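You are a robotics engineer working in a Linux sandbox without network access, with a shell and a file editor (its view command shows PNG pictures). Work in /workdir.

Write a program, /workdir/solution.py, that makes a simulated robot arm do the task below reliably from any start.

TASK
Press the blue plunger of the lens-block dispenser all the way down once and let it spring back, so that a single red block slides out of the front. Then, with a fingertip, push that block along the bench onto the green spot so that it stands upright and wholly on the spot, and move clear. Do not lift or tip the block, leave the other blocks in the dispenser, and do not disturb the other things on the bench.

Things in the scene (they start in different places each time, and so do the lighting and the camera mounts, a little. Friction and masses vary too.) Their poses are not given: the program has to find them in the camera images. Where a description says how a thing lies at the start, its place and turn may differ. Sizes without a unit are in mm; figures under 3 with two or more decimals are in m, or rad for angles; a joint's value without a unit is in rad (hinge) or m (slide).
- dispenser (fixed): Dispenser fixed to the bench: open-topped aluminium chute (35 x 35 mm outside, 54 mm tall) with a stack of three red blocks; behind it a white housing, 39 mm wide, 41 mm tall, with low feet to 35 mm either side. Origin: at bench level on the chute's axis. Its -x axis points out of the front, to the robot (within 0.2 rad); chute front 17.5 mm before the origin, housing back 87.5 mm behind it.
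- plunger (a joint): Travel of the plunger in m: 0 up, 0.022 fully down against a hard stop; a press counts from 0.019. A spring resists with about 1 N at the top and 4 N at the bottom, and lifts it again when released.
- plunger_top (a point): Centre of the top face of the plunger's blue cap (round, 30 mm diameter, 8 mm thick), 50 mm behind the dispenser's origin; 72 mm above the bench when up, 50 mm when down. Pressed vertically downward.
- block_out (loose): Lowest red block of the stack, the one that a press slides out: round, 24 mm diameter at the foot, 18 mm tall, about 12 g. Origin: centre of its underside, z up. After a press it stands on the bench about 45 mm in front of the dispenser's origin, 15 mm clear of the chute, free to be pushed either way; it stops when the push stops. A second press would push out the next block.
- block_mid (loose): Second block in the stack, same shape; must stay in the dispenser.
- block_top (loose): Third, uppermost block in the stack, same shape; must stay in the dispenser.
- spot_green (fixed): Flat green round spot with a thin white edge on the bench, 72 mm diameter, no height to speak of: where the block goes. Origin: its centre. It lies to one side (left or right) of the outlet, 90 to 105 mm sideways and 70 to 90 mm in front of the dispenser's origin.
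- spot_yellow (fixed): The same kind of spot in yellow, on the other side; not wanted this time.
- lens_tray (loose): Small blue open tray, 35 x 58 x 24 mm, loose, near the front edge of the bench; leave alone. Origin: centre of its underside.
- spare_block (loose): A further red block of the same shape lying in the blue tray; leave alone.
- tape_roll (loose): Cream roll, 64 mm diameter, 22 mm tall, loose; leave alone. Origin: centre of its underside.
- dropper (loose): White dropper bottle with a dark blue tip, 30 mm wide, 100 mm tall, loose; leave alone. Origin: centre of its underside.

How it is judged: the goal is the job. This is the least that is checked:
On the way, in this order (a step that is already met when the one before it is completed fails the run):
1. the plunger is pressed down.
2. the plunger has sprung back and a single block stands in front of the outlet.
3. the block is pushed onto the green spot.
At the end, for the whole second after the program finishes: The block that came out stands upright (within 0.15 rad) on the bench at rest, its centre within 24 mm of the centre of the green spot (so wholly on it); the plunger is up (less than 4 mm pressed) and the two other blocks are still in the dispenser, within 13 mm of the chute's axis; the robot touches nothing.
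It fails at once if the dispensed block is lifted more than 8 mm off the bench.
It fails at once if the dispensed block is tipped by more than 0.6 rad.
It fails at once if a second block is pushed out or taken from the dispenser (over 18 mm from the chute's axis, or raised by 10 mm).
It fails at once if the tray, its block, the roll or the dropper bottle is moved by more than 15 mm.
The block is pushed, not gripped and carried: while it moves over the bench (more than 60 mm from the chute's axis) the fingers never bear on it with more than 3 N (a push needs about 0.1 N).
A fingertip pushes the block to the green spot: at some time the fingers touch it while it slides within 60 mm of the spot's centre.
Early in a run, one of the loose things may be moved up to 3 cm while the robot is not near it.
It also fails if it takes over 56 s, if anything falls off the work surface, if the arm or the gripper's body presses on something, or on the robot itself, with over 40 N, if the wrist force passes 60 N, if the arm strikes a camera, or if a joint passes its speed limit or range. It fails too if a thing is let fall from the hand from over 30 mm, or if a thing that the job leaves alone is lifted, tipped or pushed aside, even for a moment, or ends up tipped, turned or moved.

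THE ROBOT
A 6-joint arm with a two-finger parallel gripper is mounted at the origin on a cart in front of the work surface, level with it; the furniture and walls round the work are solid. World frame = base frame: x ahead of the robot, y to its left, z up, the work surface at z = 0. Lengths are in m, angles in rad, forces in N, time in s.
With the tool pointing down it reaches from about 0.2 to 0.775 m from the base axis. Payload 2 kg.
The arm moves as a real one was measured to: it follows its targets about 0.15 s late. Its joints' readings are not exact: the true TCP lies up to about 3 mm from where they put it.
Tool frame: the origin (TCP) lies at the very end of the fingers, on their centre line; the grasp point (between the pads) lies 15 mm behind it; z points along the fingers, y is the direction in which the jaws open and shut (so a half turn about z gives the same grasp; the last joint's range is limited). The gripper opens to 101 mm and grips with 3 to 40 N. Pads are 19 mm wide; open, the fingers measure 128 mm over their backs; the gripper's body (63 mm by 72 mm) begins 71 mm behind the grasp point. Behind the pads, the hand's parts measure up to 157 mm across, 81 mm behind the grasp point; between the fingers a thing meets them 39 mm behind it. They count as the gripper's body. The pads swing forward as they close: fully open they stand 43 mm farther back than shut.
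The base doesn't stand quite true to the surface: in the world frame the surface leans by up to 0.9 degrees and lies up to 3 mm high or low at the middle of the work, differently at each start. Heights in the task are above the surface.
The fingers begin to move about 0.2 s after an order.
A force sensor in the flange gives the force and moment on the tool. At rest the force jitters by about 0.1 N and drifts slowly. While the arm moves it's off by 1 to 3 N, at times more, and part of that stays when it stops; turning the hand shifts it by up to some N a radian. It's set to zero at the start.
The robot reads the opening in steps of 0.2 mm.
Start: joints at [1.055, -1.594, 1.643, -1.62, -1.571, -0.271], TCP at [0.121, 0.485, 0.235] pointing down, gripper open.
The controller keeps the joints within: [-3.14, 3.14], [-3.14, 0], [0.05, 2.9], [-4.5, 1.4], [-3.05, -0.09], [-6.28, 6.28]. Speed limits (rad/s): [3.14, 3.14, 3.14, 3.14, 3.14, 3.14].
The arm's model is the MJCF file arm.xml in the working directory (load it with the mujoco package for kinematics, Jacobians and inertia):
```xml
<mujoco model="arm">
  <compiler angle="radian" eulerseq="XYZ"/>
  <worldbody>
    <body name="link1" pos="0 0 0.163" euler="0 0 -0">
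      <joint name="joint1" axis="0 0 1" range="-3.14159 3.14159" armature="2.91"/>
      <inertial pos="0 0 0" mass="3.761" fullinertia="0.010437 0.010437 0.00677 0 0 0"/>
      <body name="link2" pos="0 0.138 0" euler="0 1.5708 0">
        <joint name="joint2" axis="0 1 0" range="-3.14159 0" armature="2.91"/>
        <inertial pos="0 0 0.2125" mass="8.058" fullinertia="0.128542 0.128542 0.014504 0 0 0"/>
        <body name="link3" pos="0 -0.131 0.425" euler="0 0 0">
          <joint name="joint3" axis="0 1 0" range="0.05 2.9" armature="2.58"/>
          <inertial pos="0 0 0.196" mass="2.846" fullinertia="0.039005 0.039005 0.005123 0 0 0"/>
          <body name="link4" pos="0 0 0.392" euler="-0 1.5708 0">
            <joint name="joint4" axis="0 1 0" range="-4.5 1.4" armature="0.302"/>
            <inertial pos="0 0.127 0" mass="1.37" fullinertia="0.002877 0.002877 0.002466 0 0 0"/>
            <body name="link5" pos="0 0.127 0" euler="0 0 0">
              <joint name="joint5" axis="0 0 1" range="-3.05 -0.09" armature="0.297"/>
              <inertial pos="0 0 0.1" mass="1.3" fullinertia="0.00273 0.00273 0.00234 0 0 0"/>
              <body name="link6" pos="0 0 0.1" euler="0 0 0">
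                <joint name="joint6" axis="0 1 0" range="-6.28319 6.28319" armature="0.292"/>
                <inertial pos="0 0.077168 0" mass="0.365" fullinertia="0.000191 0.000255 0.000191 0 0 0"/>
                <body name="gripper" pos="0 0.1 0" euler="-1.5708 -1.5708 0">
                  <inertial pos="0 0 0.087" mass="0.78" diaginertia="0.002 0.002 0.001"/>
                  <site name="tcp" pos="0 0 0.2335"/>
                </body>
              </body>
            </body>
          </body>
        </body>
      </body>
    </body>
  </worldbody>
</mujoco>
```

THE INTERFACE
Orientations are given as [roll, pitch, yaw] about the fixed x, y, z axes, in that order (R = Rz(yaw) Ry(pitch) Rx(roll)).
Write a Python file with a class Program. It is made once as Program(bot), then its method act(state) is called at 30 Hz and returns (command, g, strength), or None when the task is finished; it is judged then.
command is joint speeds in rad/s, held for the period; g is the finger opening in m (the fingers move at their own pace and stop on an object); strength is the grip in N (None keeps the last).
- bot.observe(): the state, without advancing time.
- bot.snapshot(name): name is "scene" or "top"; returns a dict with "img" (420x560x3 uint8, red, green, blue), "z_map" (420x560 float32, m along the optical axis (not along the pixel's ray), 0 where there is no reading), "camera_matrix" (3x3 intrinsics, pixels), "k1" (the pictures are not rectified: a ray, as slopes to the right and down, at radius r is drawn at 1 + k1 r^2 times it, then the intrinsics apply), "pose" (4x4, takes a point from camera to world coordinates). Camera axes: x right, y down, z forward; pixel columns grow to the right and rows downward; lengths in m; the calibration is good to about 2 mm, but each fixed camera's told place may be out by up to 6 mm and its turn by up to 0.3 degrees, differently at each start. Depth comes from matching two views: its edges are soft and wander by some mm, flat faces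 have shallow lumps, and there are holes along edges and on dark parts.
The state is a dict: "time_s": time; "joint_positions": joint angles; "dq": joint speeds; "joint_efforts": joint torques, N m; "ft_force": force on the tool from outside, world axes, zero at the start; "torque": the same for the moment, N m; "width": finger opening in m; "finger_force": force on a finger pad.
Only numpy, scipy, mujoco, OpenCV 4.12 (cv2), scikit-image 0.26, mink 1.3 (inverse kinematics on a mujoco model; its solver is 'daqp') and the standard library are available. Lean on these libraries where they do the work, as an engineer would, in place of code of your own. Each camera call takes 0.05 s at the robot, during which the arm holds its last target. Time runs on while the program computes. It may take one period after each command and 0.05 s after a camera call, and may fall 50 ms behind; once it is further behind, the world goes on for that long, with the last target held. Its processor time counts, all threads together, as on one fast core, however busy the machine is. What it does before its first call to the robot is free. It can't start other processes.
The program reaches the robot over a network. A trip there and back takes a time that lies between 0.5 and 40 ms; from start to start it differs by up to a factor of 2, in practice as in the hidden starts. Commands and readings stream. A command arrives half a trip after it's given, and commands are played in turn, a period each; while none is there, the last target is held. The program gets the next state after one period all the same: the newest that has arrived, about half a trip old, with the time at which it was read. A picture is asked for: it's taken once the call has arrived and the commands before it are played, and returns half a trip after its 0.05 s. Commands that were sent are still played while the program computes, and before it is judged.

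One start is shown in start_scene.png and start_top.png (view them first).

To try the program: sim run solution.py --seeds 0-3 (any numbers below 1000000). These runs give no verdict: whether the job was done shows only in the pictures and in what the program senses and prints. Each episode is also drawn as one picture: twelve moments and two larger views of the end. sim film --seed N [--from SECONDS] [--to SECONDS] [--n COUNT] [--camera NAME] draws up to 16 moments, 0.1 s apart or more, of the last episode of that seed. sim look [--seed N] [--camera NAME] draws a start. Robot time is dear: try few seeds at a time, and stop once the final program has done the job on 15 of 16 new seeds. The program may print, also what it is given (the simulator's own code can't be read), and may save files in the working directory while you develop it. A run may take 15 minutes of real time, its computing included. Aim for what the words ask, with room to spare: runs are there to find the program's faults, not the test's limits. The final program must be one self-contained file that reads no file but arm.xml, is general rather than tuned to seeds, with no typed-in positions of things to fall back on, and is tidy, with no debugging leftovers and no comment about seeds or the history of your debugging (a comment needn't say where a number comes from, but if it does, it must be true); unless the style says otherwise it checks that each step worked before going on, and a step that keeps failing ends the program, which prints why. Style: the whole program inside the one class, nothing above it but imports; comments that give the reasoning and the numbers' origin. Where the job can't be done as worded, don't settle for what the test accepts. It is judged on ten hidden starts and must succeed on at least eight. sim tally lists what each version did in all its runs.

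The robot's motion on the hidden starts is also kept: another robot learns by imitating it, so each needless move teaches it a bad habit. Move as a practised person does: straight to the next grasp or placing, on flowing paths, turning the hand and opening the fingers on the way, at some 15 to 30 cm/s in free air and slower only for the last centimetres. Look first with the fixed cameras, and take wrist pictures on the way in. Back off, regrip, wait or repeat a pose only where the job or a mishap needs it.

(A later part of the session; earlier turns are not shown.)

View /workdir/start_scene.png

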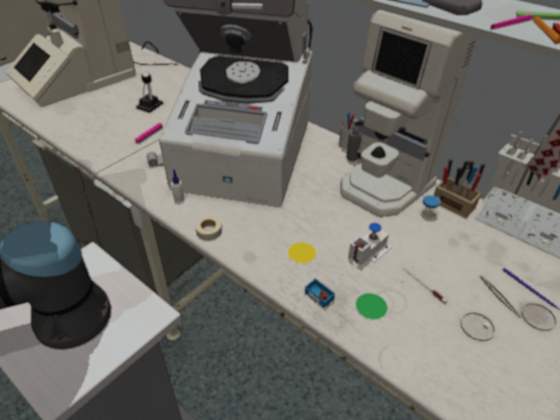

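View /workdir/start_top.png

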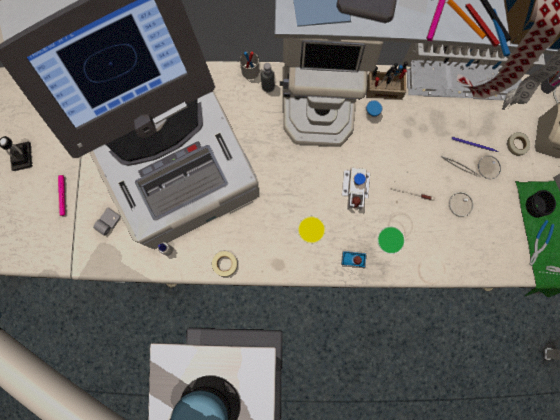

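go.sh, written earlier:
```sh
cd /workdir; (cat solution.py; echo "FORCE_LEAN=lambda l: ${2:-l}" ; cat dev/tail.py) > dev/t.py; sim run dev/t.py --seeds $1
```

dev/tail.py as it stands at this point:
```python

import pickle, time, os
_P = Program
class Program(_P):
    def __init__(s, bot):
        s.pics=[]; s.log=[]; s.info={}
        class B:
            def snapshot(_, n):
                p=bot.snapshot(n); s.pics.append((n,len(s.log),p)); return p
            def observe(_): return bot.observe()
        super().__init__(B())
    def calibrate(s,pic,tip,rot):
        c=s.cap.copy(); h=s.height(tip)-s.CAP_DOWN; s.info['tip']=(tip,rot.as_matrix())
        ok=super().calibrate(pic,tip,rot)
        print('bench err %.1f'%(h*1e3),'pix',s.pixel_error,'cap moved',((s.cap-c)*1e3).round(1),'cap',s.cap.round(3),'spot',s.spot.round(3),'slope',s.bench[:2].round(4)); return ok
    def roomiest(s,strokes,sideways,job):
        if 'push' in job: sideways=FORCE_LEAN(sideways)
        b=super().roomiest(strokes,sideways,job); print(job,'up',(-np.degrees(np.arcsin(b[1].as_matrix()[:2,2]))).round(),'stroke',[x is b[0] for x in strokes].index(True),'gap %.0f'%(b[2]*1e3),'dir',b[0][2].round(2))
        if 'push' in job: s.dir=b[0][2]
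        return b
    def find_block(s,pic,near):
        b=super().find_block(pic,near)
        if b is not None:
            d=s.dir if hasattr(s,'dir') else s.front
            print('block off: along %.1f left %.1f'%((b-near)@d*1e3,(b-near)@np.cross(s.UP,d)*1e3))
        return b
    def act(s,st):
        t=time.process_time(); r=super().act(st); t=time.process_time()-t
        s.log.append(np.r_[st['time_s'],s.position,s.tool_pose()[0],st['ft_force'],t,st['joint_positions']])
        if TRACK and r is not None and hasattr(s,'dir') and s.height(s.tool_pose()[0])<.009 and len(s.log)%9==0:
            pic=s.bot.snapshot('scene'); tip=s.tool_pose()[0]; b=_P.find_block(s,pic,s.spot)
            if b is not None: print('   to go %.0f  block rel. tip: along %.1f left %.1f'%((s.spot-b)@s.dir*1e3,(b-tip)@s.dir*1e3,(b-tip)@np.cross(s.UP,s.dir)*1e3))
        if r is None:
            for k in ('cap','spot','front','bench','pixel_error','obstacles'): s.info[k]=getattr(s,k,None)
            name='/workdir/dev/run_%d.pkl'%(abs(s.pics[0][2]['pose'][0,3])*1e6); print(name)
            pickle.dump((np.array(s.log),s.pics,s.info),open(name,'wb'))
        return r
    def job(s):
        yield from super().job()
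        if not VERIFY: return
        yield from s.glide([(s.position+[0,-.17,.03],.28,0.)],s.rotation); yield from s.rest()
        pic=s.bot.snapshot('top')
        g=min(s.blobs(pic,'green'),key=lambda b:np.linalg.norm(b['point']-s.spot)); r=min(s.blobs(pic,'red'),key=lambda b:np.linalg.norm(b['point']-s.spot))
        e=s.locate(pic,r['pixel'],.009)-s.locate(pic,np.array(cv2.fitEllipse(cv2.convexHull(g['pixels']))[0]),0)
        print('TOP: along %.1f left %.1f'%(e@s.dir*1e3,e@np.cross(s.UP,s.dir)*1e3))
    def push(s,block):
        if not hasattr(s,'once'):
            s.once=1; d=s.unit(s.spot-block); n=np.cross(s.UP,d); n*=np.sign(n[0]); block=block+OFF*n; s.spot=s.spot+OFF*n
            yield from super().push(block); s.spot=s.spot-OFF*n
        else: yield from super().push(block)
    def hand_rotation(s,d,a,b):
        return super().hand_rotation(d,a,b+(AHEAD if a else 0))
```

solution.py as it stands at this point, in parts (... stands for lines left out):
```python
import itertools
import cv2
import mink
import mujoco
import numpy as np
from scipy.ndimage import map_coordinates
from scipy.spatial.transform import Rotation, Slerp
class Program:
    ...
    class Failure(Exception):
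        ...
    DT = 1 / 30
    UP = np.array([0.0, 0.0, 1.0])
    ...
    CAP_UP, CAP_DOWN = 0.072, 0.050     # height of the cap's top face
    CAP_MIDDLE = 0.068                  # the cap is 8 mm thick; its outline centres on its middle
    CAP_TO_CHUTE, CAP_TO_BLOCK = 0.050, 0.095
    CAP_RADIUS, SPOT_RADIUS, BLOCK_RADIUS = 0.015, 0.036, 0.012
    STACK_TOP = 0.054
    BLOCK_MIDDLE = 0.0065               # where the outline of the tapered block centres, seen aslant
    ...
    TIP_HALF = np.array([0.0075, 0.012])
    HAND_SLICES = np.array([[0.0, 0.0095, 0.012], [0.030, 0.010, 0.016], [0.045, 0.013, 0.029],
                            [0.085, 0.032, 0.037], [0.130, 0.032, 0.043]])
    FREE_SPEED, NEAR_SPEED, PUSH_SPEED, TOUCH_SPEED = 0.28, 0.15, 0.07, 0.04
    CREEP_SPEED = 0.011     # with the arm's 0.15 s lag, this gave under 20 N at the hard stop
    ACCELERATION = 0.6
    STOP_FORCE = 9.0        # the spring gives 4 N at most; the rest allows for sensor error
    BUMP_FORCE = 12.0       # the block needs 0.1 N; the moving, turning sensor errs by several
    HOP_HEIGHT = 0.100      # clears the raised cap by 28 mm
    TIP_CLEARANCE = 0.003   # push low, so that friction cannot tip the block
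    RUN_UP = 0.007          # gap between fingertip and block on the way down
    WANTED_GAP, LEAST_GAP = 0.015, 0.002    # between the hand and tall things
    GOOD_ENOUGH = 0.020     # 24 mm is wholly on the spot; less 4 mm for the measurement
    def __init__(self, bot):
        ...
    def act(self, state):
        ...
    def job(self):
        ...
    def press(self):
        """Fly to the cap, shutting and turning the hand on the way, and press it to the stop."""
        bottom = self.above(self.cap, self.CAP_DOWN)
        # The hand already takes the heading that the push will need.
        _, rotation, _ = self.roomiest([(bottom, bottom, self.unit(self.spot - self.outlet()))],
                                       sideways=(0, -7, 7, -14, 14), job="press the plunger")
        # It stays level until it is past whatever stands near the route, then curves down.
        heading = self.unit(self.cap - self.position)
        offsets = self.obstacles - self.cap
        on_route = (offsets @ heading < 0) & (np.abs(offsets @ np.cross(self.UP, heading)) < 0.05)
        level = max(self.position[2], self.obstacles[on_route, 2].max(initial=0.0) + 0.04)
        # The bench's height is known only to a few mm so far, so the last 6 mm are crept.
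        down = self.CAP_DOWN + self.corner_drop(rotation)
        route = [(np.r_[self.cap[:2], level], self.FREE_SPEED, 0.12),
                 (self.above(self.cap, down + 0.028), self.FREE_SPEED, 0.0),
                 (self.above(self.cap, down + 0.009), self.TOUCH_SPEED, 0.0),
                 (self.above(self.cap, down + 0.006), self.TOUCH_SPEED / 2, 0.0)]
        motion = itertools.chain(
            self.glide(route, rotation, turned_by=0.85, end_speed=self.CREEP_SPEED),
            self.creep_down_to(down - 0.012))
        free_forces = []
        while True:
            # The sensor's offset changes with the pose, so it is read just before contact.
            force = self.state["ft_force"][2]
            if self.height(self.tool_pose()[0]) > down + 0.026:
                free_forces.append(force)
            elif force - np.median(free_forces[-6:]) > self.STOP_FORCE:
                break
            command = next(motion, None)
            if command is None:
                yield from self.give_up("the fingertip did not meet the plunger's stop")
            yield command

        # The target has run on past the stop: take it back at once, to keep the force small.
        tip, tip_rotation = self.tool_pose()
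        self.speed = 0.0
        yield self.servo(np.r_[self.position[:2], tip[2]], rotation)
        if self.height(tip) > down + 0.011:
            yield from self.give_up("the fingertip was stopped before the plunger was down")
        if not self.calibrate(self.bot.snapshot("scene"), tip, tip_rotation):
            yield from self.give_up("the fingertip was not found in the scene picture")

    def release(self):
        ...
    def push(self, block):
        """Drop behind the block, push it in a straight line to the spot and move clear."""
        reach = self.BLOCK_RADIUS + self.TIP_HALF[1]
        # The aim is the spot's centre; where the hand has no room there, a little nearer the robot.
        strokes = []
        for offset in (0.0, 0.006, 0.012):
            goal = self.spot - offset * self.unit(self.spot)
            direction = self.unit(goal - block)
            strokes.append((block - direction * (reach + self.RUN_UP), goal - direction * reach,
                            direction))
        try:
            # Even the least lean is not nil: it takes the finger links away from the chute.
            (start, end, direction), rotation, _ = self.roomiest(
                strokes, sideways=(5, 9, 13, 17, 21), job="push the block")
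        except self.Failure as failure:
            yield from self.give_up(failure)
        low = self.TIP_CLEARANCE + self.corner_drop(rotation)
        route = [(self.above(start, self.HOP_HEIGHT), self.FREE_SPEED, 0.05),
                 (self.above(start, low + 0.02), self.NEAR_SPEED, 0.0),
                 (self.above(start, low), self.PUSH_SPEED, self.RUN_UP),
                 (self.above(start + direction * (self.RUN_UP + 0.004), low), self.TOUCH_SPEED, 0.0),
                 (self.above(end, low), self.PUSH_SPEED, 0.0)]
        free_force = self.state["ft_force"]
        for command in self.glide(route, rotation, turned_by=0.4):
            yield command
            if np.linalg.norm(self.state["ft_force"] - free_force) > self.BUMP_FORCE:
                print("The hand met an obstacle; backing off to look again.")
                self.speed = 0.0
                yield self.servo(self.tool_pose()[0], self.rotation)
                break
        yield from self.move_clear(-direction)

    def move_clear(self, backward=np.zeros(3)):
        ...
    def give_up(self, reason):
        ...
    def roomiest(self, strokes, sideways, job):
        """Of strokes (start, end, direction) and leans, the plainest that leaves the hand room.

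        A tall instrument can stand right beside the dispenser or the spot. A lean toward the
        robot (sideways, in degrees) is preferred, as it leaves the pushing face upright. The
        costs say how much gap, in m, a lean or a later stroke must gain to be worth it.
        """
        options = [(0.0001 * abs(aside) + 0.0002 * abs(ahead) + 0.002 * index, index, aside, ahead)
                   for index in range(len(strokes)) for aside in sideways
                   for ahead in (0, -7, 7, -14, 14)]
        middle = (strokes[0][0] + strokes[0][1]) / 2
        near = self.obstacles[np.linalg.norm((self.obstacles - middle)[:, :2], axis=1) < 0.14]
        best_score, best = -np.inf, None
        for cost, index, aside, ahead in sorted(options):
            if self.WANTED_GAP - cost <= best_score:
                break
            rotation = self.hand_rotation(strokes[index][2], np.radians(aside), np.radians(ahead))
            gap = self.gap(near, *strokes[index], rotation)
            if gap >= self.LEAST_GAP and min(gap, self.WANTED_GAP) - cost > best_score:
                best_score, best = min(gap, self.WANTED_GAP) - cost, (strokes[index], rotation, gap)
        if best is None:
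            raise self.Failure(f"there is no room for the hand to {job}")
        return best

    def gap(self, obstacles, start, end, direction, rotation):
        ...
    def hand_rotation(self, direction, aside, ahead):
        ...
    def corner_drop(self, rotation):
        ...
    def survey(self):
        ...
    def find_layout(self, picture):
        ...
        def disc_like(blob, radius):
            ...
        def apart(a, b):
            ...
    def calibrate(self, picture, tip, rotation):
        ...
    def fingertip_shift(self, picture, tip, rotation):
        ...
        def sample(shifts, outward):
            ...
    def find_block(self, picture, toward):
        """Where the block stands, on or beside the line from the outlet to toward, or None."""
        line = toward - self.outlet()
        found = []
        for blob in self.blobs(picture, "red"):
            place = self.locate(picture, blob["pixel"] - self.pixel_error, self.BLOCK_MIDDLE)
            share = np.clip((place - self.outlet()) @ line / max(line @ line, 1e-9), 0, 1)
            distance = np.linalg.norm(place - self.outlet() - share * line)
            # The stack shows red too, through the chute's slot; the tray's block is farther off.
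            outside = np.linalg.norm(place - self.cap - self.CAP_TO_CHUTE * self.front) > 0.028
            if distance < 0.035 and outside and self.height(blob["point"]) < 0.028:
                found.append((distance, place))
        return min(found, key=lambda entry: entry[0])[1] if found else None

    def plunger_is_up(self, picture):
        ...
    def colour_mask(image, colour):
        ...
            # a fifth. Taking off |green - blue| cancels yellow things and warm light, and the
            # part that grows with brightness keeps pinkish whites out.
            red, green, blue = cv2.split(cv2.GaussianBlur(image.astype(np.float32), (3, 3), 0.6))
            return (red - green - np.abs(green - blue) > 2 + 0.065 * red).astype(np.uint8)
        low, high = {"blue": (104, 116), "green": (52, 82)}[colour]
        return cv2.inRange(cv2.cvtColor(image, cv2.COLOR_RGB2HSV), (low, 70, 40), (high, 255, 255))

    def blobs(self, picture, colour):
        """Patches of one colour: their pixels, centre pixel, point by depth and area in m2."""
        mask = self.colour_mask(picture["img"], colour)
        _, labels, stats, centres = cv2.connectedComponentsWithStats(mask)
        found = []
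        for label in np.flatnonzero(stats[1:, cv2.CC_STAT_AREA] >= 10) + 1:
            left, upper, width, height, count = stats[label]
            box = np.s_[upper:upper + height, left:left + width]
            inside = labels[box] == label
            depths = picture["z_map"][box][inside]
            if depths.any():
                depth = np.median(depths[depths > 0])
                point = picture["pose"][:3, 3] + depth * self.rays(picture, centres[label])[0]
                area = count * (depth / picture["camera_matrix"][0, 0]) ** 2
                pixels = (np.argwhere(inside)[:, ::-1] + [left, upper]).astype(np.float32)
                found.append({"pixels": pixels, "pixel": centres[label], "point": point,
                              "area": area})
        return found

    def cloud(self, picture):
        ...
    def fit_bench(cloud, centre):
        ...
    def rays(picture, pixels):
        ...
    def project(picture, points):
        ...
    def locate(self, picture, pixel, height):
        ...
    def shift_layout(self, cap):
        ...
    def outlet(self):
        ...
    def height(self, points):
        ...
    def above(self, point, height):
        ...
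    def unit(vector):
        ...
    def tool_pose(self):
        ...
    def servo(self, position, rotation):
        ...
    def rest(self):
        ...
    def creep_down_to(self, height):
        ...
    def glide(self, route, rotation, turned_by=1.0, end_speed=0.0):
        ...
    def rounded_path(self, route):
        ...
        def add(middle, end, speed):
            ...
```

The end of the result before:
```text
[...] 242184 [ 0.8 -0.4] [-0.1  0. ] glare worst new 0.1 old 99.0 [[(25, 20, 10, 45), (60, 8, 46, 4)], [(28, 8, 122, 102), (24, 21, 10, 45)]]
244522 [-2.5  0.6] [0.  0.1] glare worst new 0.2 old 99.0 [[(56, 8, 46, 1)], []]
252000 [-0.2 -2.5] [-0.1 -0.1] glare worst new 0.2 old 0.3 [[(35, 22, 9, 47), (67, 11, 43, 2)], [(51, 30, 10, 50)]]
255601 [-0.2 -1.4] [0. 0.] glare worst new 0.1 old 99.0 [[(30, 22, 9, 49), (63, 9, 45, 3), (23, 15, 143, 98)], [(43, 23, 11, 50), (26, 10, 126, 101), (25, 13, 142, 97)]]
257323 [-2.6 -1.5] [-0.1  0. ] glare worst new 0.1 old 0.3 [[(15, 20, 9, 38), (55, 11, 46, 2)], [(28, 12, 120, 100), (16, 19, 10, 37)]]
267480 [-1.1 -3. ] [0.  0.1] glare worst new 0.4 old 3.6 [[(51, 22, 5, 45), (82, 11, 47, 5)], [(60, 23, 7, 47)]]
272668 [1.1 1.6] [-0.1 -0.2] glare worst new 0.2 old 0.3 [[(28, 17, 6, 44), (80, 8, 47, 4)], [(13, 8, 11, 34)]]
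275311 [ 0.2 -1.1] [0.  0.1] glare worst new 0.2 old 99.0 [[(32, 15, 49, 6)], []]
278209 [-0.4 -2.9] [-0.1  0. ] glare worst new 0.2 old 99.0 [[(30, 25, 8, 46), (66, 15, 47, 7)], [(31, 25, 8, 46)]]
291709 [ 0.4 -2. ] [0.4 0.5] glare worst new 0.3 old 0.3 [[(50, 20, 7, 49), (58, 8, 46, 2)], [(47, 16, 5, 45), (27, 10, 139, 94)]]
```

```bash
cd /workdir; python - <<'E'
s=open('solution.py').read()
def rep(a,b):
    global s
    assert a in s,a
    s=s.replace(a,b)
rep('''        line = toward - self.outlet()
        found = []
        for blob in self.blobs(picture, "red"):
''','''        # The stack shows red through the chute's slot and could merge with the block, so its
        # outline, 3 mm wider for the blur, is left out.
        chute = self.cap + self.CAP_TO_CHUTE * self.front
        angles = np.linspace(0, 2 * np.pi, 12, endpoint=False)
        ring = chute + 0.015 * np.column_stack([np.cos(angles), np.sin(angles), 0 * angles])
        stack = self.project(picture, np.vstack([ring, ring + self.STACK_TOP * self.UP]))
        line = toward - self.outlet()
        found = []
        for blob in self.blobs(picture, "red", without=stack + self.pixel_error):
''')
rep('''            # The stack shows red too, through the chute's slot; the tray's block is farther off.
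            outside = np.linalg.norm(place - self.cap - self.CAP_TO_CHUTE * self.front) > 0.028
            if distance < 0.035 and outside and self.height(blob["point"]) < 0.028:
''','''            # A block that slips off the fingertip stays near the line; the tray's is farther off.
            if distance < 0.035 and np.linalg.norm(place - chute) > 0.028:
''')
rep("def blobs(self, picture, colour):","def blobs(self, picture, colour, without=None):")
rep('''        mask = self.colour_mask(picture["img"], colour)
''','''        mask = self.colour_mask(picture["img"], colour)
        if without is not None:
            cv2.fillConvexPoly(mask, cv2.convexHull(np.rint(without).astype(np.int32)), 0)
''')
rep("(start, end, direction), rotation, _ = self.roomiest(","(start, end, direction), rotation = self.roomiest(")
rep('''        _, rotation, _ = self.roomiest([(bottom, bottom, self.unit(self.spot - self.outlet()))],
                                       sideways''','''        _, rotation = self.roomiest([(bottom, bottom, self.unit(self.spot - self.outlet()))],
                                    sideways''')
rep('''            if gap >= self.LEAST_GAP and min(gap, self.WANTED_GAP) - cost > best_score:
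                best_score, best = min(gap, self.WANTED_GAP) - cost, (strokes[index], rotation, gap)
''','''            score = min(gap, self.WANTED_GAP) - cost
            if gap >= self.LEAST_GAP and score > best_score:
                best_score, best = score, (strokes[index], rotation)
''')
open('solution.py','w').write(s)
t=open('dev/tail.py').read()
t=t.replace("(b[2]*1e3)","(s.gap(s.obstacles,*b[0],b[1])*1e3)")
open('dev/tail.py','w').write(t)
E
F='drawn|press the|bench err|^[0-9] run'
(bash dev/go.sh 18 l 0 0 -0.012; bash dev/go.sh 10 l 0 0 -0.0105; bash dev/go.sh 13) 2>&1 | grep -vE "$F"; cat solution.py; awk 'length>100' solution.py
```

```text
seed 18: ran (15.3 s)
  peaks (forces smoothed over 0.04 s; joint_speed as a share of its limit): {'wrist_N': 14.22, 'joint_speed': 0.27}
  printed:
    block off: along 0.9 left 4.3
    push the block up [-5. -1.] stroke 0 gap 103 dir [-0.1   0.99  0.  ]
    block off: along -89.8 left -7.3
    push the block up [-5. -1.] stroke 0 gap 93 dir [-0.18  0.98  0.  ]
    block off: along -2.5 left 1.7
    Done: the block stands 3 mm from the spot's centre.
    /workdir/dev/run_228527.pkl
seed 10: ran (17.22 s)
  peaks (forces smoothed over 0.04 s; joint_speed as a share of its limit): {'wrist_N': 16.1, 'joint_speed': 0.28}
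  printed:
    block off: along 1.9 left 6.5
    push the block up [-5.  2.] stroke 0 gap 180 dir [-0.39 -0.92 -0.  ]
    block off: along -66.2 left 11.3
    push the block up [-4.  3.] stroke 0 gap 172 dir [-0.54 -0.84  0.  ]
    The hand met an obstacle; backing off to look again.
    block off: along -66.5 left -0.4
    push the block up [-4.  3.] stroke 0 gap 173 dir [-0.53 -0.85  0.  ]
    block off: along -1.4 left -1.9
    Done: the block stands 2 mm from the spot's centre.
    /workdir/dev/run_278209.pkl
seed 13: ran (8.1 s)
  peaks (forces smoothed over 0.04 s; joint_speed as a share of its limit): {'wrist_N': 16.2, 'joint_speed': 0.23}
  printed:
    block off: along 1.7 left 1.6
    Stopped: there is no room for the hand to push the block
    /workdir/dev/run_287066.pkl
import itertools

import cv2
import mink
import mujoco
import numpy as np
from scipy.ndimage import map_coordinates
from scipy.spatial.transform import Rotation, Slerp


class Program:
    """Press the dispenser's plunger once, then push the block onto the green spot.

    The shut fingers serve as one fingertip for both jobs. The cameras' told poses are good
    enough to hit the 30 mm cap, but not to keep a round block on a 15 mm wide fingertip.
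    So the press is also a calibration: the hard stop gives the bench's height, and a picture
    of the fingertip resting on it ties the scene camera to the arm. Units are m, rad, s, N.
    """

    class Failure(Exception):
        """A step did not work; the message says why."""

    DT = 1 / 30
    UP = np.array([0.0, 0.0, 1.0])

    # Sizes from the task's description.
    CAP_UP, CAP_DOWN = 0.072, 0.050     # height of the cap's top face
    CAP_MIDDLE = 0.068                  # the cap is 8 mm thick; its outline centres on its middle
    CAP_TO_CHUTE, CAP_TO_BLOCK = 0.050, 0.095
    CAP_RADIUS, SPOT_RADIUS, BLOCK_RADIUS = 0.015, 0.036, 0.012
    STACK_TOP = 0.054
    BLOCK_MIDDLE = 0.0065               # where the outline of the tapered block centres, seen aslant

    # The shut hand, read off scene pictures: the tip's half size in tool x and y, and slices
    # (distance from the tip, half x, half y), widened to the stated 63 mm where the body begins.
    TIP_HALF = np.array([0.0075, 0.012])
    HAND_SLICES = np.array([[0.0, 0.0095, 0.012], [0.030, 0.010, 0.016], [0.045, 0.013, 0.029],
                            [0.085, 0.032, 0.037], [0.130, 0.032, 0.043]])

    FREE_SPEED, NEAR_SPEED, PUSH_SPEED, TOUCH_SPEED = 0.28, 0.15, 0.07, 0.04
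    CREEP_SPEED = 0.011     # with the arm's 0.15 s lag, this gave under 20 N at the hard stop
    ACCELERATION = 0.6
    STOP_FORCE = 9.0        # the spring gives 4 N at most; the rest allows for sensor error
    BUMP_FORCE = 12.0       # the block needs 0.1 N; the moving, turning sensor errs by several
    HOP_HEIGHT = 0.100      # clears the raised cap by 28 mm
    TIP_CLEARANCE = 0.003   # push low, so that friction cannot tip the block
    RUN_UP = 0.007          # gap between fingertip and block on the way down
    WANTED_GAP, LEAST_GAP = 0.015, 0.002    # between the hand and tall things
    GOOD_ENOUGH = 0.020     # 24 mm is wholly on the spot; less 4 mm for the measurement

    def __init__(self, bot):
        self.bot = bot
        model = mujoco.MjModel.from_xml_path("arm.xml")
        self.commanded = mink.Configuration(model)
        self.measured = mink.Configuration(model)
        self.tool_task = mink.FrameTask("tcp", "site", position_cost=1.0, orientation_cost=1.0)
        self.limits = [mink.ConfigurationLimit(model)]
        self.speed = 0.0        # with which the last motion handed over to the next
        self.steps = self.job()

    def act(self, state):
        self.state = state
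        try:
            return next(self.steps, None)
        except self.Failure as failure:
            print(f"Stopped: {failure}")
            return None

    # ------------------------------------------------------------------ the job

    def job(self):
        self.commanded.update(self.state["joint_positions"])
        self.position, self.rotation = self.tool_pose()
        self.survey()
        yield from self.press()
        block = yield from self.release()
        for _ in range(3):
            yield from self.push(block)
            block = self.find_block(self.bot.snapshot("scene"), self.spot)
            if block is None:
                raise self.Failure("the block cannot be seen after the push")
            miss = np.linalg.norm((block - self.spot)[:2])
            if miss < self.GOOD_ENOUGH:
                print(f"Done: the block stands {1000 * miss:.0f} mm from the spot's centre.")
                return
        raise self.Failure(f"after three pushes the block is still {1000 * miss:.0f} mm off")

    def press(self):
        """Fly to the cap, shutting and turning the hand on the way, and press it to the stop."""
        bottom = self.above(self.cap, self.CAP_DOWN)
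        # The hand already takes the heading that the push will need.
        _, rotation = self.roomiest([(bottom, bottom, self.unit(self.spot - self.outlet()))],
                                    sideways=(0, -7, 7, -14, 14), job="press the plunger")
        # It stays level until it is past whatever stands near the route, then curves down.
        heading = self.unit(self.cap - self.position)
        offsets = self.obstacles - self.cap
        on_route = (offsets @ heading < 0) & (np.abs(offsets @ np.cross(self.UP, heading)) < 0.05)
        level = max(self.position[2], self.obstacles[on_route, 2].max(initial=0.0) + 0.04)
        # The bench's height is known only to a few mm so far, so the last 6 mm are crept.
        down = self.CAP_DOWN + self.corner_drop(rotation)
        route = [(np.r_[self.cap[:2], level], self.FREE_SPEED, 0.12),
                 (self.above(self.cap, down + 0.028), self.FREE_SPEED, 0.0),
                 (self.above(self.cap, down + 0.009), self.TOUCH_SPEED, 0.0),
                 (self.above(self.cap, down + 0.006), self.TOUCH_SPEED / 2, 0.0)]
        motion = itertools.chain(
            self.glide(route, rotation, turned_by=0.85, end_speed=self.CREEP_SPEED),
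            self.creep_down_to(down - 0.012))
        free_forces = []
        while True:
            # The sensor's offset changes with the pose, so it is read just before contact.
            force = self.state["ft_force"][2]
            if self.height(self.tool_pose()[0]) > down + 0.026:
                free_forces.append(force)
            elif force - np.median(free_forces[-6:]) > self.STOP_FORCE:
                break
            command = next(motion, None)
            if command is None:
                yield from self.give_up("the fingertip did not meet the plunger's stop")
            yield command

        # The target has run on past the stop: take it back at once, to keep the force small.
        tip, tip_rotation = self.tool_pose()
        self.speed = 0.0
        yield self.servo(np.r_[self.position[:2], tip[2]], rotation)
        if self.height(tip) > down + 0.011:
            yield from self.give_up("the fingertip was stopped before the plunger was down")
        if not self.calibrate(self.bot.snapshot("scene"), tip, tip_rotation):
            yield from self.give_up("the fingertip was not found in the scene picture")

    def release(self):
        """Let the plunger up and, in passing, check it and find the block. Returns the block."""
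        behind_block = self.outlet() - 0.03 * self.unit(self.spot - self.outlet())
        # The corner's rounding begins at the cap's top, so the finger leaves it vertically.
        rounding = self.HOP_HEIGHT - self.CAP_UP
        corner = self.above(self.position, self.HOP_HEIGHT)
        onward = corner + rounding * self.unit(behind_block - corner)
        yield from self.glide([(corner, self.NEAR_SPEED, rounding), (onward, self.NEAR_SPEED, 0.0)],
                              self.rotation, end_speed=0.1)
        for _ in range(3):
            picture = self.bot.snapshot("scene")
            block = self.find_block(picture, self.outlet())
            if not self.plunger_is_up(picture):
                trouble = "the plunger did not spring back"
            elif block is None:
                trouble = "no block is seen at the outlet, and a second press might eject two"
            else:
                return block
            yield from self.rest()
        raise self.Failure(trouble)

    def push(self, block):
        """Drop behind the block, push it in a straight line to the spot and move clear."""
        reach = self.BLOCK_RADIUS + self.TIP_HALF[1]
        # The aim is the spot's centre; where the hand has no room there, a little nearer the robot.
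        strokes = []
        for offset in (0.0, 0.006, 0.012):
            goal = self.spot - offset * self.unit(self.spot)
            direction = self.unit(goal - block)
            strokes.append((block - direction * (reach + self.RUN_UP), goal - direction * reach,
                            direction))
        try:
            # Even the least lean is not nil: it takes the finger links away from the chute.
            (start, end, direction), rotation = self.roomiest(
                strokes, sideways=(5, 9, 13, 17, 21), job="push the block")
        except self.Failure as failure:
            yield from self.give_up(failure)
        low = self.TIP_CLEARANCE + self.corner_drop(rotation)
        route = [(self.above(start, self.HOP_HEIGHT), self.FREE_SPEED, 0.05),
                 (self.above(start, low + 0.02), self.NEAR_SPEED, 0.0),
                 (self.above(start, low), self.PUSH_SPEED, self.RUN_UP),
                 (self.above(start + direction * (self.RUN_UP + 0.004), low), self.TOUCH_SPEED, 0.0),
                 (self.above(end, low), self.PUSH_SPEED, 0.0)]
        free_force = self.state["ft_force"]
        for command in self.glide(route, rotation, turned_by=0.4):
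            yield command
            if np.linalg.norm(self.state["ft_force"] - free_force) > self.BUMP_FORCE:
                print("The hand met an obstacle; backing off to look again.")
                self.speed = 0.0
                yield self.servo(self.tool_pose()[0], self.rotation)
                break
        yield from self.move_clear(-direction)

    def move_clear(self, backward=np.zeros(3)):
        """Draw back from the block while rising, so as not to brush it, and come to rest."""
        back = self.position + 0.010 * backward + 0.005 * self.UP
        clear = self.above(back, max(0.08, self.height(back) + 0.03))
        yield from self.glide([(back, self.NEAR_SPEED, 0.008), (clear, self.NEAR_SPEED, 0.0)],
                              self.rotation)
        yield from self.rest()

    def give_up(self, reason):
        yield from self.move_clear()
        raise self.Failure(reason)

    # ------------------------------------------------------------------ room for the hand

    def roomiest(self, strokes, sideways, job):
        """Of strokes (start, end, direction) and leans, the plainest that leaves the hand room.

        A tall instrument can stand right beside the dispenser or the spot. A lean toward the
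        robot (sideways, in degrees) is preferred, as it leaves the pushing face upright. The
        costs say how much gap, in m, a lean or a later stroke must gain to be worth it.
        """
        options = [(0.0001 * abs(aside) + 0.0002 * abs(ahead) + 0.002 * index, index, aside, ahead)
                   for index in range(len(strokes)) for aside in sideways
                   for ahead in (0, -7, 7, -14, 14)]
        middle = (strokes[0][0] + strokes[0][1]) / 2
        near = self.obstacles[np.linalg.norm((self.obstacles - middle)[:, :2], axis=1) < 0.14]
        best_score, best = -np.inf, None
        for cost, index, aside, ahead in sorted(options):
            if self.WANTED_GAP - cost <= best_score:
                break
            rotation = self.hand_rotation(strokes[index][2], np.radians(aside), np.radians(ahead))
            gap = self.gap(near, *strokes[index], rotation)
            score = min(gap, self.WANTED_GAP) - cost
            if gap >= self.LEAST_GAP and score > best_score:
                best_score, best = score, (strokes[index], rotation)
        if best is None:
            raise self.Failure(f"there is no room for the hand to {job}")
        return best

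    def gap(self, obstacles, start, end, direction, rotation):
        """Each slice of the hand sweeps a rectangle; its least distance to anything taller."""
        frame = np.array([direction, np.cross(self.UP, direction), self.UP])
        axes = frame @ rotation.as_matrix()
        centres = -self.HAND_SLICES[:, :1] * axes[:, 2]
        halves = self.HAND_SLICES[:, 1:] @ np.abs(axes[:, :2]).T
        halves[:, 0] += np.linalg.norm(end - start) / 2
        offsets = ((obstacles - (start + end) / 2) @ frame.T)[:, None] - centres
        outside = (np.abs(offsets) - halves).clip(0)
        taller = offsets[..., 2] > -halves[:, 2] - self.WANTED_GAP
        return np.hypot(outside[..., 0], outside[..., 1])[taller].min(initial=1.0)

    def hand_rotation(self, direction, aside, ahead):
        """Pointing down with a finger's back facing along direction, then leant."""
        left = np.cross(self.UP, direction)
        # Of the two equal headings, the one with tool x away from the robot turns the wrist least.
        side = 1.0 if left[0] > 0 else -1.0
        down = np.column_stack([side * left, side * direction, -self.UP])
        return (Rotation.from_rotvec(ahead * left) * Rotation.from_rotvec(side * aside * direction)
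                * Rotation.from_matrix(down))

    def corner_drop(self, rotation):
        """How far the lowest corner of a leaning fingertip lies below the TCP."""
        return np.abs(rotation.as_matrix()[2, :2]) @ self.TIP_HALF

    # ------------------------------------------------------------------ seeing

    def survey(self):
        """Find the bench, the dispenser, the spot and the obstacles before the arm hides them."""
        for _ in range(3):
            top, scene = self.bot.snapshot("top"), self.bot.snapshot("scene")
            layout = self.find_layout(top)
            if layout is None:
                continue
            cap_pixel, stack_pixel, spot_pixel, rough_cap = layout
            caps = [blob for blob in self.blobs(scene, "blue")
< truncated lines 287-310 >
...bench[2] -= 2 / 3 * self.above(top_cap, 0.0)[2]
        self.shift_layout((top_cap + scene_cap) / 2)

    def find_layout(self, picture):
        """Pixels of the cap, the stack and the spot: the trio that lies as the task describes.

        Other blue, red and green things are on the bench, so colour alone is not enough.
        """
        def disc_like(blob, radius):
            return 0.5 < blob["area"] / (np.pi * radius ** 2) < 1.7

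        def apart(a, b):
            return np.linalg.norm((a["point"] - b["point"])[:2])

        spots = [b for b in self.blobs(picture, "green")
                 if disc_like(b, self.SPOT_RADIUS) and abs(b["point"][2]) < 0.025]
        caps = [b for b in self.blobs(picture, "blue")
                if disc_like(b, self.CAP_RADIUS) and abs(b["point"][2] - self.CAP_UP) < 0.025]
        stacks = [b for b in self.blobs(picture, "red") if 0.02 < b["point"][2] < 0.075]
        # The spot's stated range puts it 150 to 175 mm from the cap.
        trios = [(cap, stack, spot) for cap in caps for stack in stacks for spot in spots
                 if abs(apart(cap, stack) - self.CAP_TO_CHUTE) < 0.015
                 and stack["point"][0] < cap["point"][0] and 0.13 < apart(cap, spot) < 0.195]
        if not trios:
            return None
        cap, stack, spot = max(trios, key=lambda trio: trio[1]["area"])
        # The enclosing circle keeps its centre even where an instrument covers part of the spot.
        spot_pixel = np.array(cv2.minEnclosingCircle(spot["pixels"])[0])
        return cap["pixel"], stack["pixel"], spot_pixel, cap["point"]

    def calibrate(self, picture, tip, rotation):
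        """Correct the bench's height and the scene camera from the fingertip at the hard stop."""
        self.bench[2] += self.height(tip) - self.corner_drop(rotation) - self.CAP_DOWN
        self.pixel_error = self.fingertip_shift(picture, tip, rotation)
        if self.pixel_error is None:
            return False
        self.shift_layout(self.locate(self.first_picture, self.cap_pixel - self.pixel_error,
                                      self.CAP_MIDDLE))
        return True

    def fingertip_shift(self, picture, tip, rotation):
        """How many pixels the black fingertip is drawn from where the joint readings put it."""
        # The outline of the tip's last 20 mm, without its upper edges, where the finger goes on.
        corners = np.array([[x, y, z] for z in (0.0, -0.02) for x in (-1, 1) for y in (-1, 1)])
        pixels = self.project(picture, tip + rotation.apply(corners * np.r_[self.TIP_HALF, 1.0]))
        hull = cv2.convexHull(pixels.astype(np.float32), returnPoints=False).ravel()
        points, normals = [], []
        for i, j in zip(hull, np.roll(hull, -1)):
            if min(i, j) < 4:
                edge = pixels[j] - pixels[i]
                normal = np.array([edge[1], -edge[0]]) / np.linalg.norm(edge)
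                normal *= np.sign(normal @ (pixels[i] - pixels.mean(axis=0)))
                for share in (0.2, 0.4, 0.6, 0.8):
                    points.append(pixels[i] + share * edge)
                    normals.append(normal)
        points, normals = np.array(points), np.array(normals)
        # Colour counts as brightness too, so that even a shaded cap stands out from the finger.
        channels = cv2.split(picture["img"].astype(np.float32))
        brightness = 2 * np.maximum.reduce(channels) - np.minimum.reduce(channels)

        def sample(shifts, outward):
            at = shifts[:, None] + points + outward * normals
            return map_coordinates(brightness, [at[..., 1], at[..., 0]], order=1).mean(axis=1)

        # First any place that is black inside and bright outside, within the 8 px (20 mm) that
        # the stated errors can reach; then the steepest edge, which no backdrop biases.
        best = np.zeros(2)
        for span, step, width, weight in ((8.0, 1.0, 1.5, 1.5), (1.5, 0.125, 0.75, 1.0)):
            axis = np.arange(-span, span + step / 2, step)
            shifts = best + np.stack(np.meshgrid(axis, axis), axis=-1).reshape(-1, 2)
            best = shifts[np.argmax(sample(shifts, width) - weight * sample(shifts, -width))]
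        contrast = sample(best[None], 1.5) - sample(best[None], -1.5)
        return best if contrast[0] > 20 else None

    def find_block(self, picture, toward):
        """Where the block stands, on or beside the line from the outlet to toward, or None."""
        # The stack shows red through the chute's slot and could merge with the block, so its
        # outline, 3 mm wider for the blur, is left out.
        chute = self.cap + self.CAP_TO_CHUTE * self.front
        angles = np.linspace(0, 2 * np.pi, 12, endpoint=False)
        ring = chute + 0.015 * np.column_stack([np.cos(angles), np.sin(angles), 0 * angles])
        stack = self.project(picture, np.vstack([ring, ring + self.STACK_TOP * self.UP]))
        line = toward - self.outlet()
        found = []
        for blob in self.blobs(picture, "red", without=stack + self.pixel_error):
            place = self.locate(picture, blob["pixel"] - self.pixel_error, self.BLOCK_MIDDLE)
            share = np.clip((place - self.outlet()) @ line / max(line @ line, 1e-9), 0, 1)
            distance = np.linalg.norm(place - self.outlet() - share * line)
            # A block that slips off the fingertip stays near the line; the tray's is farther off.
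            if distance < 0.035 and np.linalg.norm(place - chute) > 0.028:
                found.append((distance, place))
        return min(found, key=lambda entry: entry[0])[1] if found else None

    def plunger_is_up(self, picture):
        """Whether the cap is drawn where it was at the start (its 22 mm of travel are 7 px)."""
        return any(np.linalg.norm(blob["pixel"] - self.cap_pixel) < 2.5
                   for blob in self.blobs(picture, "blue"))

    @staticmethod
    def colour_mask(image, colour):
        """The pixels of one colour, whether lit, in shadow or washed out by glare."""
        if colour == "red":
            # Shade and glare leave the dark blocks almost grey, but red still exceeds green by
            # a fifth. Taking off |green - blue| cancels yellow things and warm light, and the
            # part that grows with brightness keeps pinkish whites out.
            red, green, blue = cv2.split(cv2.GaussianBlur(image.astype(np.float32), (3, 3), 0.6))
            return (red - green - np.abs(green - blue) > 2 + 0.065 * red).astype(np.uint8)
        low, high = {"blue": (104, 116), "green": (52, 82)}[colour]
        return cv2.inRange(cv2.cvtColor(image, cv2.COLOR_RGB2HSV), (low, 70, 40), (high, 255, 255))

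    def blobs(self, picture, colour, without=None):
        """Patches of one colour: their pixels, centre pixel, point by depth and area in m2."""
        mask = self.colour_mask(picture["img"], colour)
        if without is not None:
            cv2.fillConvexPoly(mask, cv2.convexHull(np.rint(without).astype(np.int32)), 0)
        _, labels, stats, centres = cv2.connectedComponentsWithStats(mask)
        found = []
        for label in np.flatnonzero(stats[1:, cv2.CC_STAT_AREA] >= 10) + 1:
            left, upper, width, height, count = stats[label]
            box = np.s_[upper:upper + height, left:left + width]
            inside = labels[box] == label
            depths = picture["z_map"][box][inside]
            if depths.any():
                depth = np.median(depths[depths > 0])
                point = picture["pose"][:3, 3] + depth * self.rays(picture, centres[label])[0]
                area = count * (depth / picture["camera_matrix"][0, 0]) ** 2
                pixels = (np.argwhere(inside)[:, ::-1] + [left, upper]).astype(np.float32)
                found.append({"pixels": pixels, "pixel": centres[label], "point": point,
                              "area": area})
        return found

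    def cloud(self, picture):
        """World points of every second pixel that has a depth."""
        rows, columns = 2 * np.array(np.nonzero(picture["z_map"][::2, ::2]))
        rays = self.rays(picture, np.column_stack([columns, rows]))
        return picture["pose"][:3, 3] + rays * picture["z_map"][rows, columns, None]

    @staticmethod
    def fit_bench(cloud, centre):
        """The plane z = a x + b y + c of the bench round centre, dropping what stands on it."""
        points = cloud[np.linalg.norm((cloud - centre)[:, :2], axis=1) < 0.22]
        terms = np.column_stack([points[:, :2], np.ones(len(points))])
        plane = np.zeros(3)
        for band in (0.025, 0.01, 0.005, 0.005):
            flat = np.abs(points[:, 2] - terms @ plane) < band
            plane = np.linalg.lstsq(terms[flat], points[flat, 2], rcond=None)[0]
        return plane

    @staticmethod
    def rays(picture, pixels):
        """World directions of pixels, scaled to unit depth."""
        slopes = cv2.undistortPoints(np.reshape(pixels, (-1, 1, 2)).astype(float),
                                     picture["camera_matrix"], np.array([picture["k1"], 0, 0, 0]))
        return np.column_stack([slopes[:, 0], np.ones(len(slopes))]) @ picture["pose"][:3, :3].T

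    @staticmethod
    def project(picture, points):
        local = (points - picture["pose"][:3, 3]) @ picture["pose"][:3, :3]
        return cv2.projectPoints(local, np.zeros(3), np.zeros(3), picture["camera_matrix"],
                                 np.array([picture["k1"], 0, 0, 0]))[0][:, 0]

    def locate(self, picture, pixel, height):
        """The bench point under something of known height: more exact than the depth map."""
        origin, ray = picture["pose"][:3, 3], self.rays(picture, pixel)[0]
        depth = (height - self.height(origin)) / (ray[2] - ray[:2] @ self.bench[:2])
        return self.above(origin + depth * ray, 0.0)

    def shift_layout(self, cap):
        """Move all that the top camera saw so that the cap stands over a better known place."""
        shift = self.above(cap, 0.0) - self.cap
        self.cap, self.spot = self.cap + shift, self.spot + shift
        self.obstacles = self.obstacles + shift

    def outlet(self):
        return self.cap + self.CAP_TO_BLOCK * self.front

    def height(self, points):
        return points[..., 2] - points[..., :2] @ self.bench[:2] - self.bench[2]

    def above(self, point, height):
        return point + self.UP * (height - self.height(point))

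    @staticmethod
    def unit(vector):
        """The vector's horizontal direction."""
        flat = vector * [1.0, 1.0, 0.0]
        return flat / np.linalg.norm(flat)

    # ------------------------------------------------------------------ moving

    def tool_pose(self):
        self.measured.update(self.state["joint_positions"])
        pose = self.measured.get_transform_frame_to_world("tcp", "site")
        return pose.translation(), Rotation.from_matrix(pose.rotation().as_matrix())

    def servo(self, position, rotation):
        """The command that takes the arm's target to a pose in one period, fingers shut."""
        self.position, self.rotation = position, rotation
        self.tool_task.set_target(mink.SE3.from_rotation_and_translation(
            mink.SO3.from_matrix(rotation.as_matrix()), position))
        before = self.commanded.q
        for _ in range(2):
            speeds = mink.solve_ik(self.commanded, [self.tool_task], self.DT, "daqp",
                                   damping=1e-8, limits=self.limits)
            self.commanded.integrate_inplace(speeds, self.DT)
        return (self.commanded.q - before) / self.DT, 0.0, 20.0

    def rest(self):
        """Hold the target until the lagging arm has caught up."""
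        self.speed = 0.0
        for _ in range(4):
            yield self.servo(self.position, self.rotation)

    def creep_down_to(self, height):
        while self.height(self.position) > height:
            yield self.servo(self.position - self.UP * self.CREEP_SPEED * self.DT, self.rotation)

    def glide(self, route, rotation, turned_by=1.0, end_speed=0.0):
        """Follow legs of (end point, speed, rounding of the corner there) in one motion.

        The hand turns to rotation over the share turned_by of the way.
        """
        points, limits = self.rounded_path(route)
        steps = np.diff(points, axis=0)
        lengths = np.linalg.norm(steps, axis=1)
        distance = np.r_[0.0, np.cumsum(lengths)]
        bends = np.linalg.norm(np.diff(steps / lengths[:, None], axis=0), axis=1)
        curvature = 2 * bends / (lengths[1:] + lengths[:-1]) + 1e-9
        squared = np.r_[self.speed ** 2,
                        np.minimum(limits[1:-1] ** 2, self.ACCELERATION / curvature),
                        end_speed ** 2]
        self.speed = end_speed
        # The fastest profile under those limits that speeds up and brakes within ACCELERATION.
        gain = 2 * self.ACCELERATION * distance
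        squared = np.minimum(gain + np.minimum.accumulate(squared - gain),
                             np.minimum.accumulate((squared + gain)[::-1])[::-1] - gain)
        speed = np.sqrt(squared.clip(0))
        times = np.r_[0.0, np.cumsum(2 * lengths / (speed[1:] + speed[:-1]))]

        turn = Slerp([0, 1], Rotation.concatenate([self.rotation, rotation]))
        for time in np.linspace(0, times[-1], int(np.ceil(times[-1] / self.DT)) + 1)[1:]:
            way = np.interp(time, times, distance) / distance[-1]
            share = min(way / turned_by, 1.0)
            position = np.array([np.interp(time, times, axis) for axis in points.T])
            yield self.servo(position, turn(share * share * (3 - 2 * share)))

    def rounded_path(self, route):
        """Points some 0.5 mm apart along the route, and the speed allowed at each."""
        points, limits = [self.position[None]], [[0.0]]

        def add(middle, end, speed):
            """A quadratic Bezier curve from the last point."""
            begin = points[-1][-1]
            count = int((np.linalg.norm(middle - begin) + np.linalg.norm(end - middle)) / 0.0005)
            if count:
                t = np.linspace(0, 1, count + 1)[1:, None]
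                points.append((1 - t) ** 2 * begin + 2 * t * (1 - t) * middle + t ** 2 * end)
                limits.append(np.full(count, speed))

        for index, (corner, speed, rounding) in enumerate(route):
            here = points[-1][-1]
            ahead = route[min(index + 1, len(route) - 1)][0]
            before, after = np.linalg.norm(corner - here), np.linalg.norm(ahead - corner)
            rounding = min(rounding, before, after)
            entry = corner + (here - corner) * rounding / max(before, 1e-9)
            add((here + entry) / 2, entry, speed)
            add(corner, corner + (ahead - corner) * rounding / max(after, 1e-9), speed)
        return np.vstack(points), np.concatenate(limits)
    BLOCK_MIDDLE = 0.0065               # where the outline of the tapered block centres, seen aslant
                 (self.above(start + direction * (self.RUN_UP + 0.004), low), self.TOUCH_SPEED, 0.0),
```

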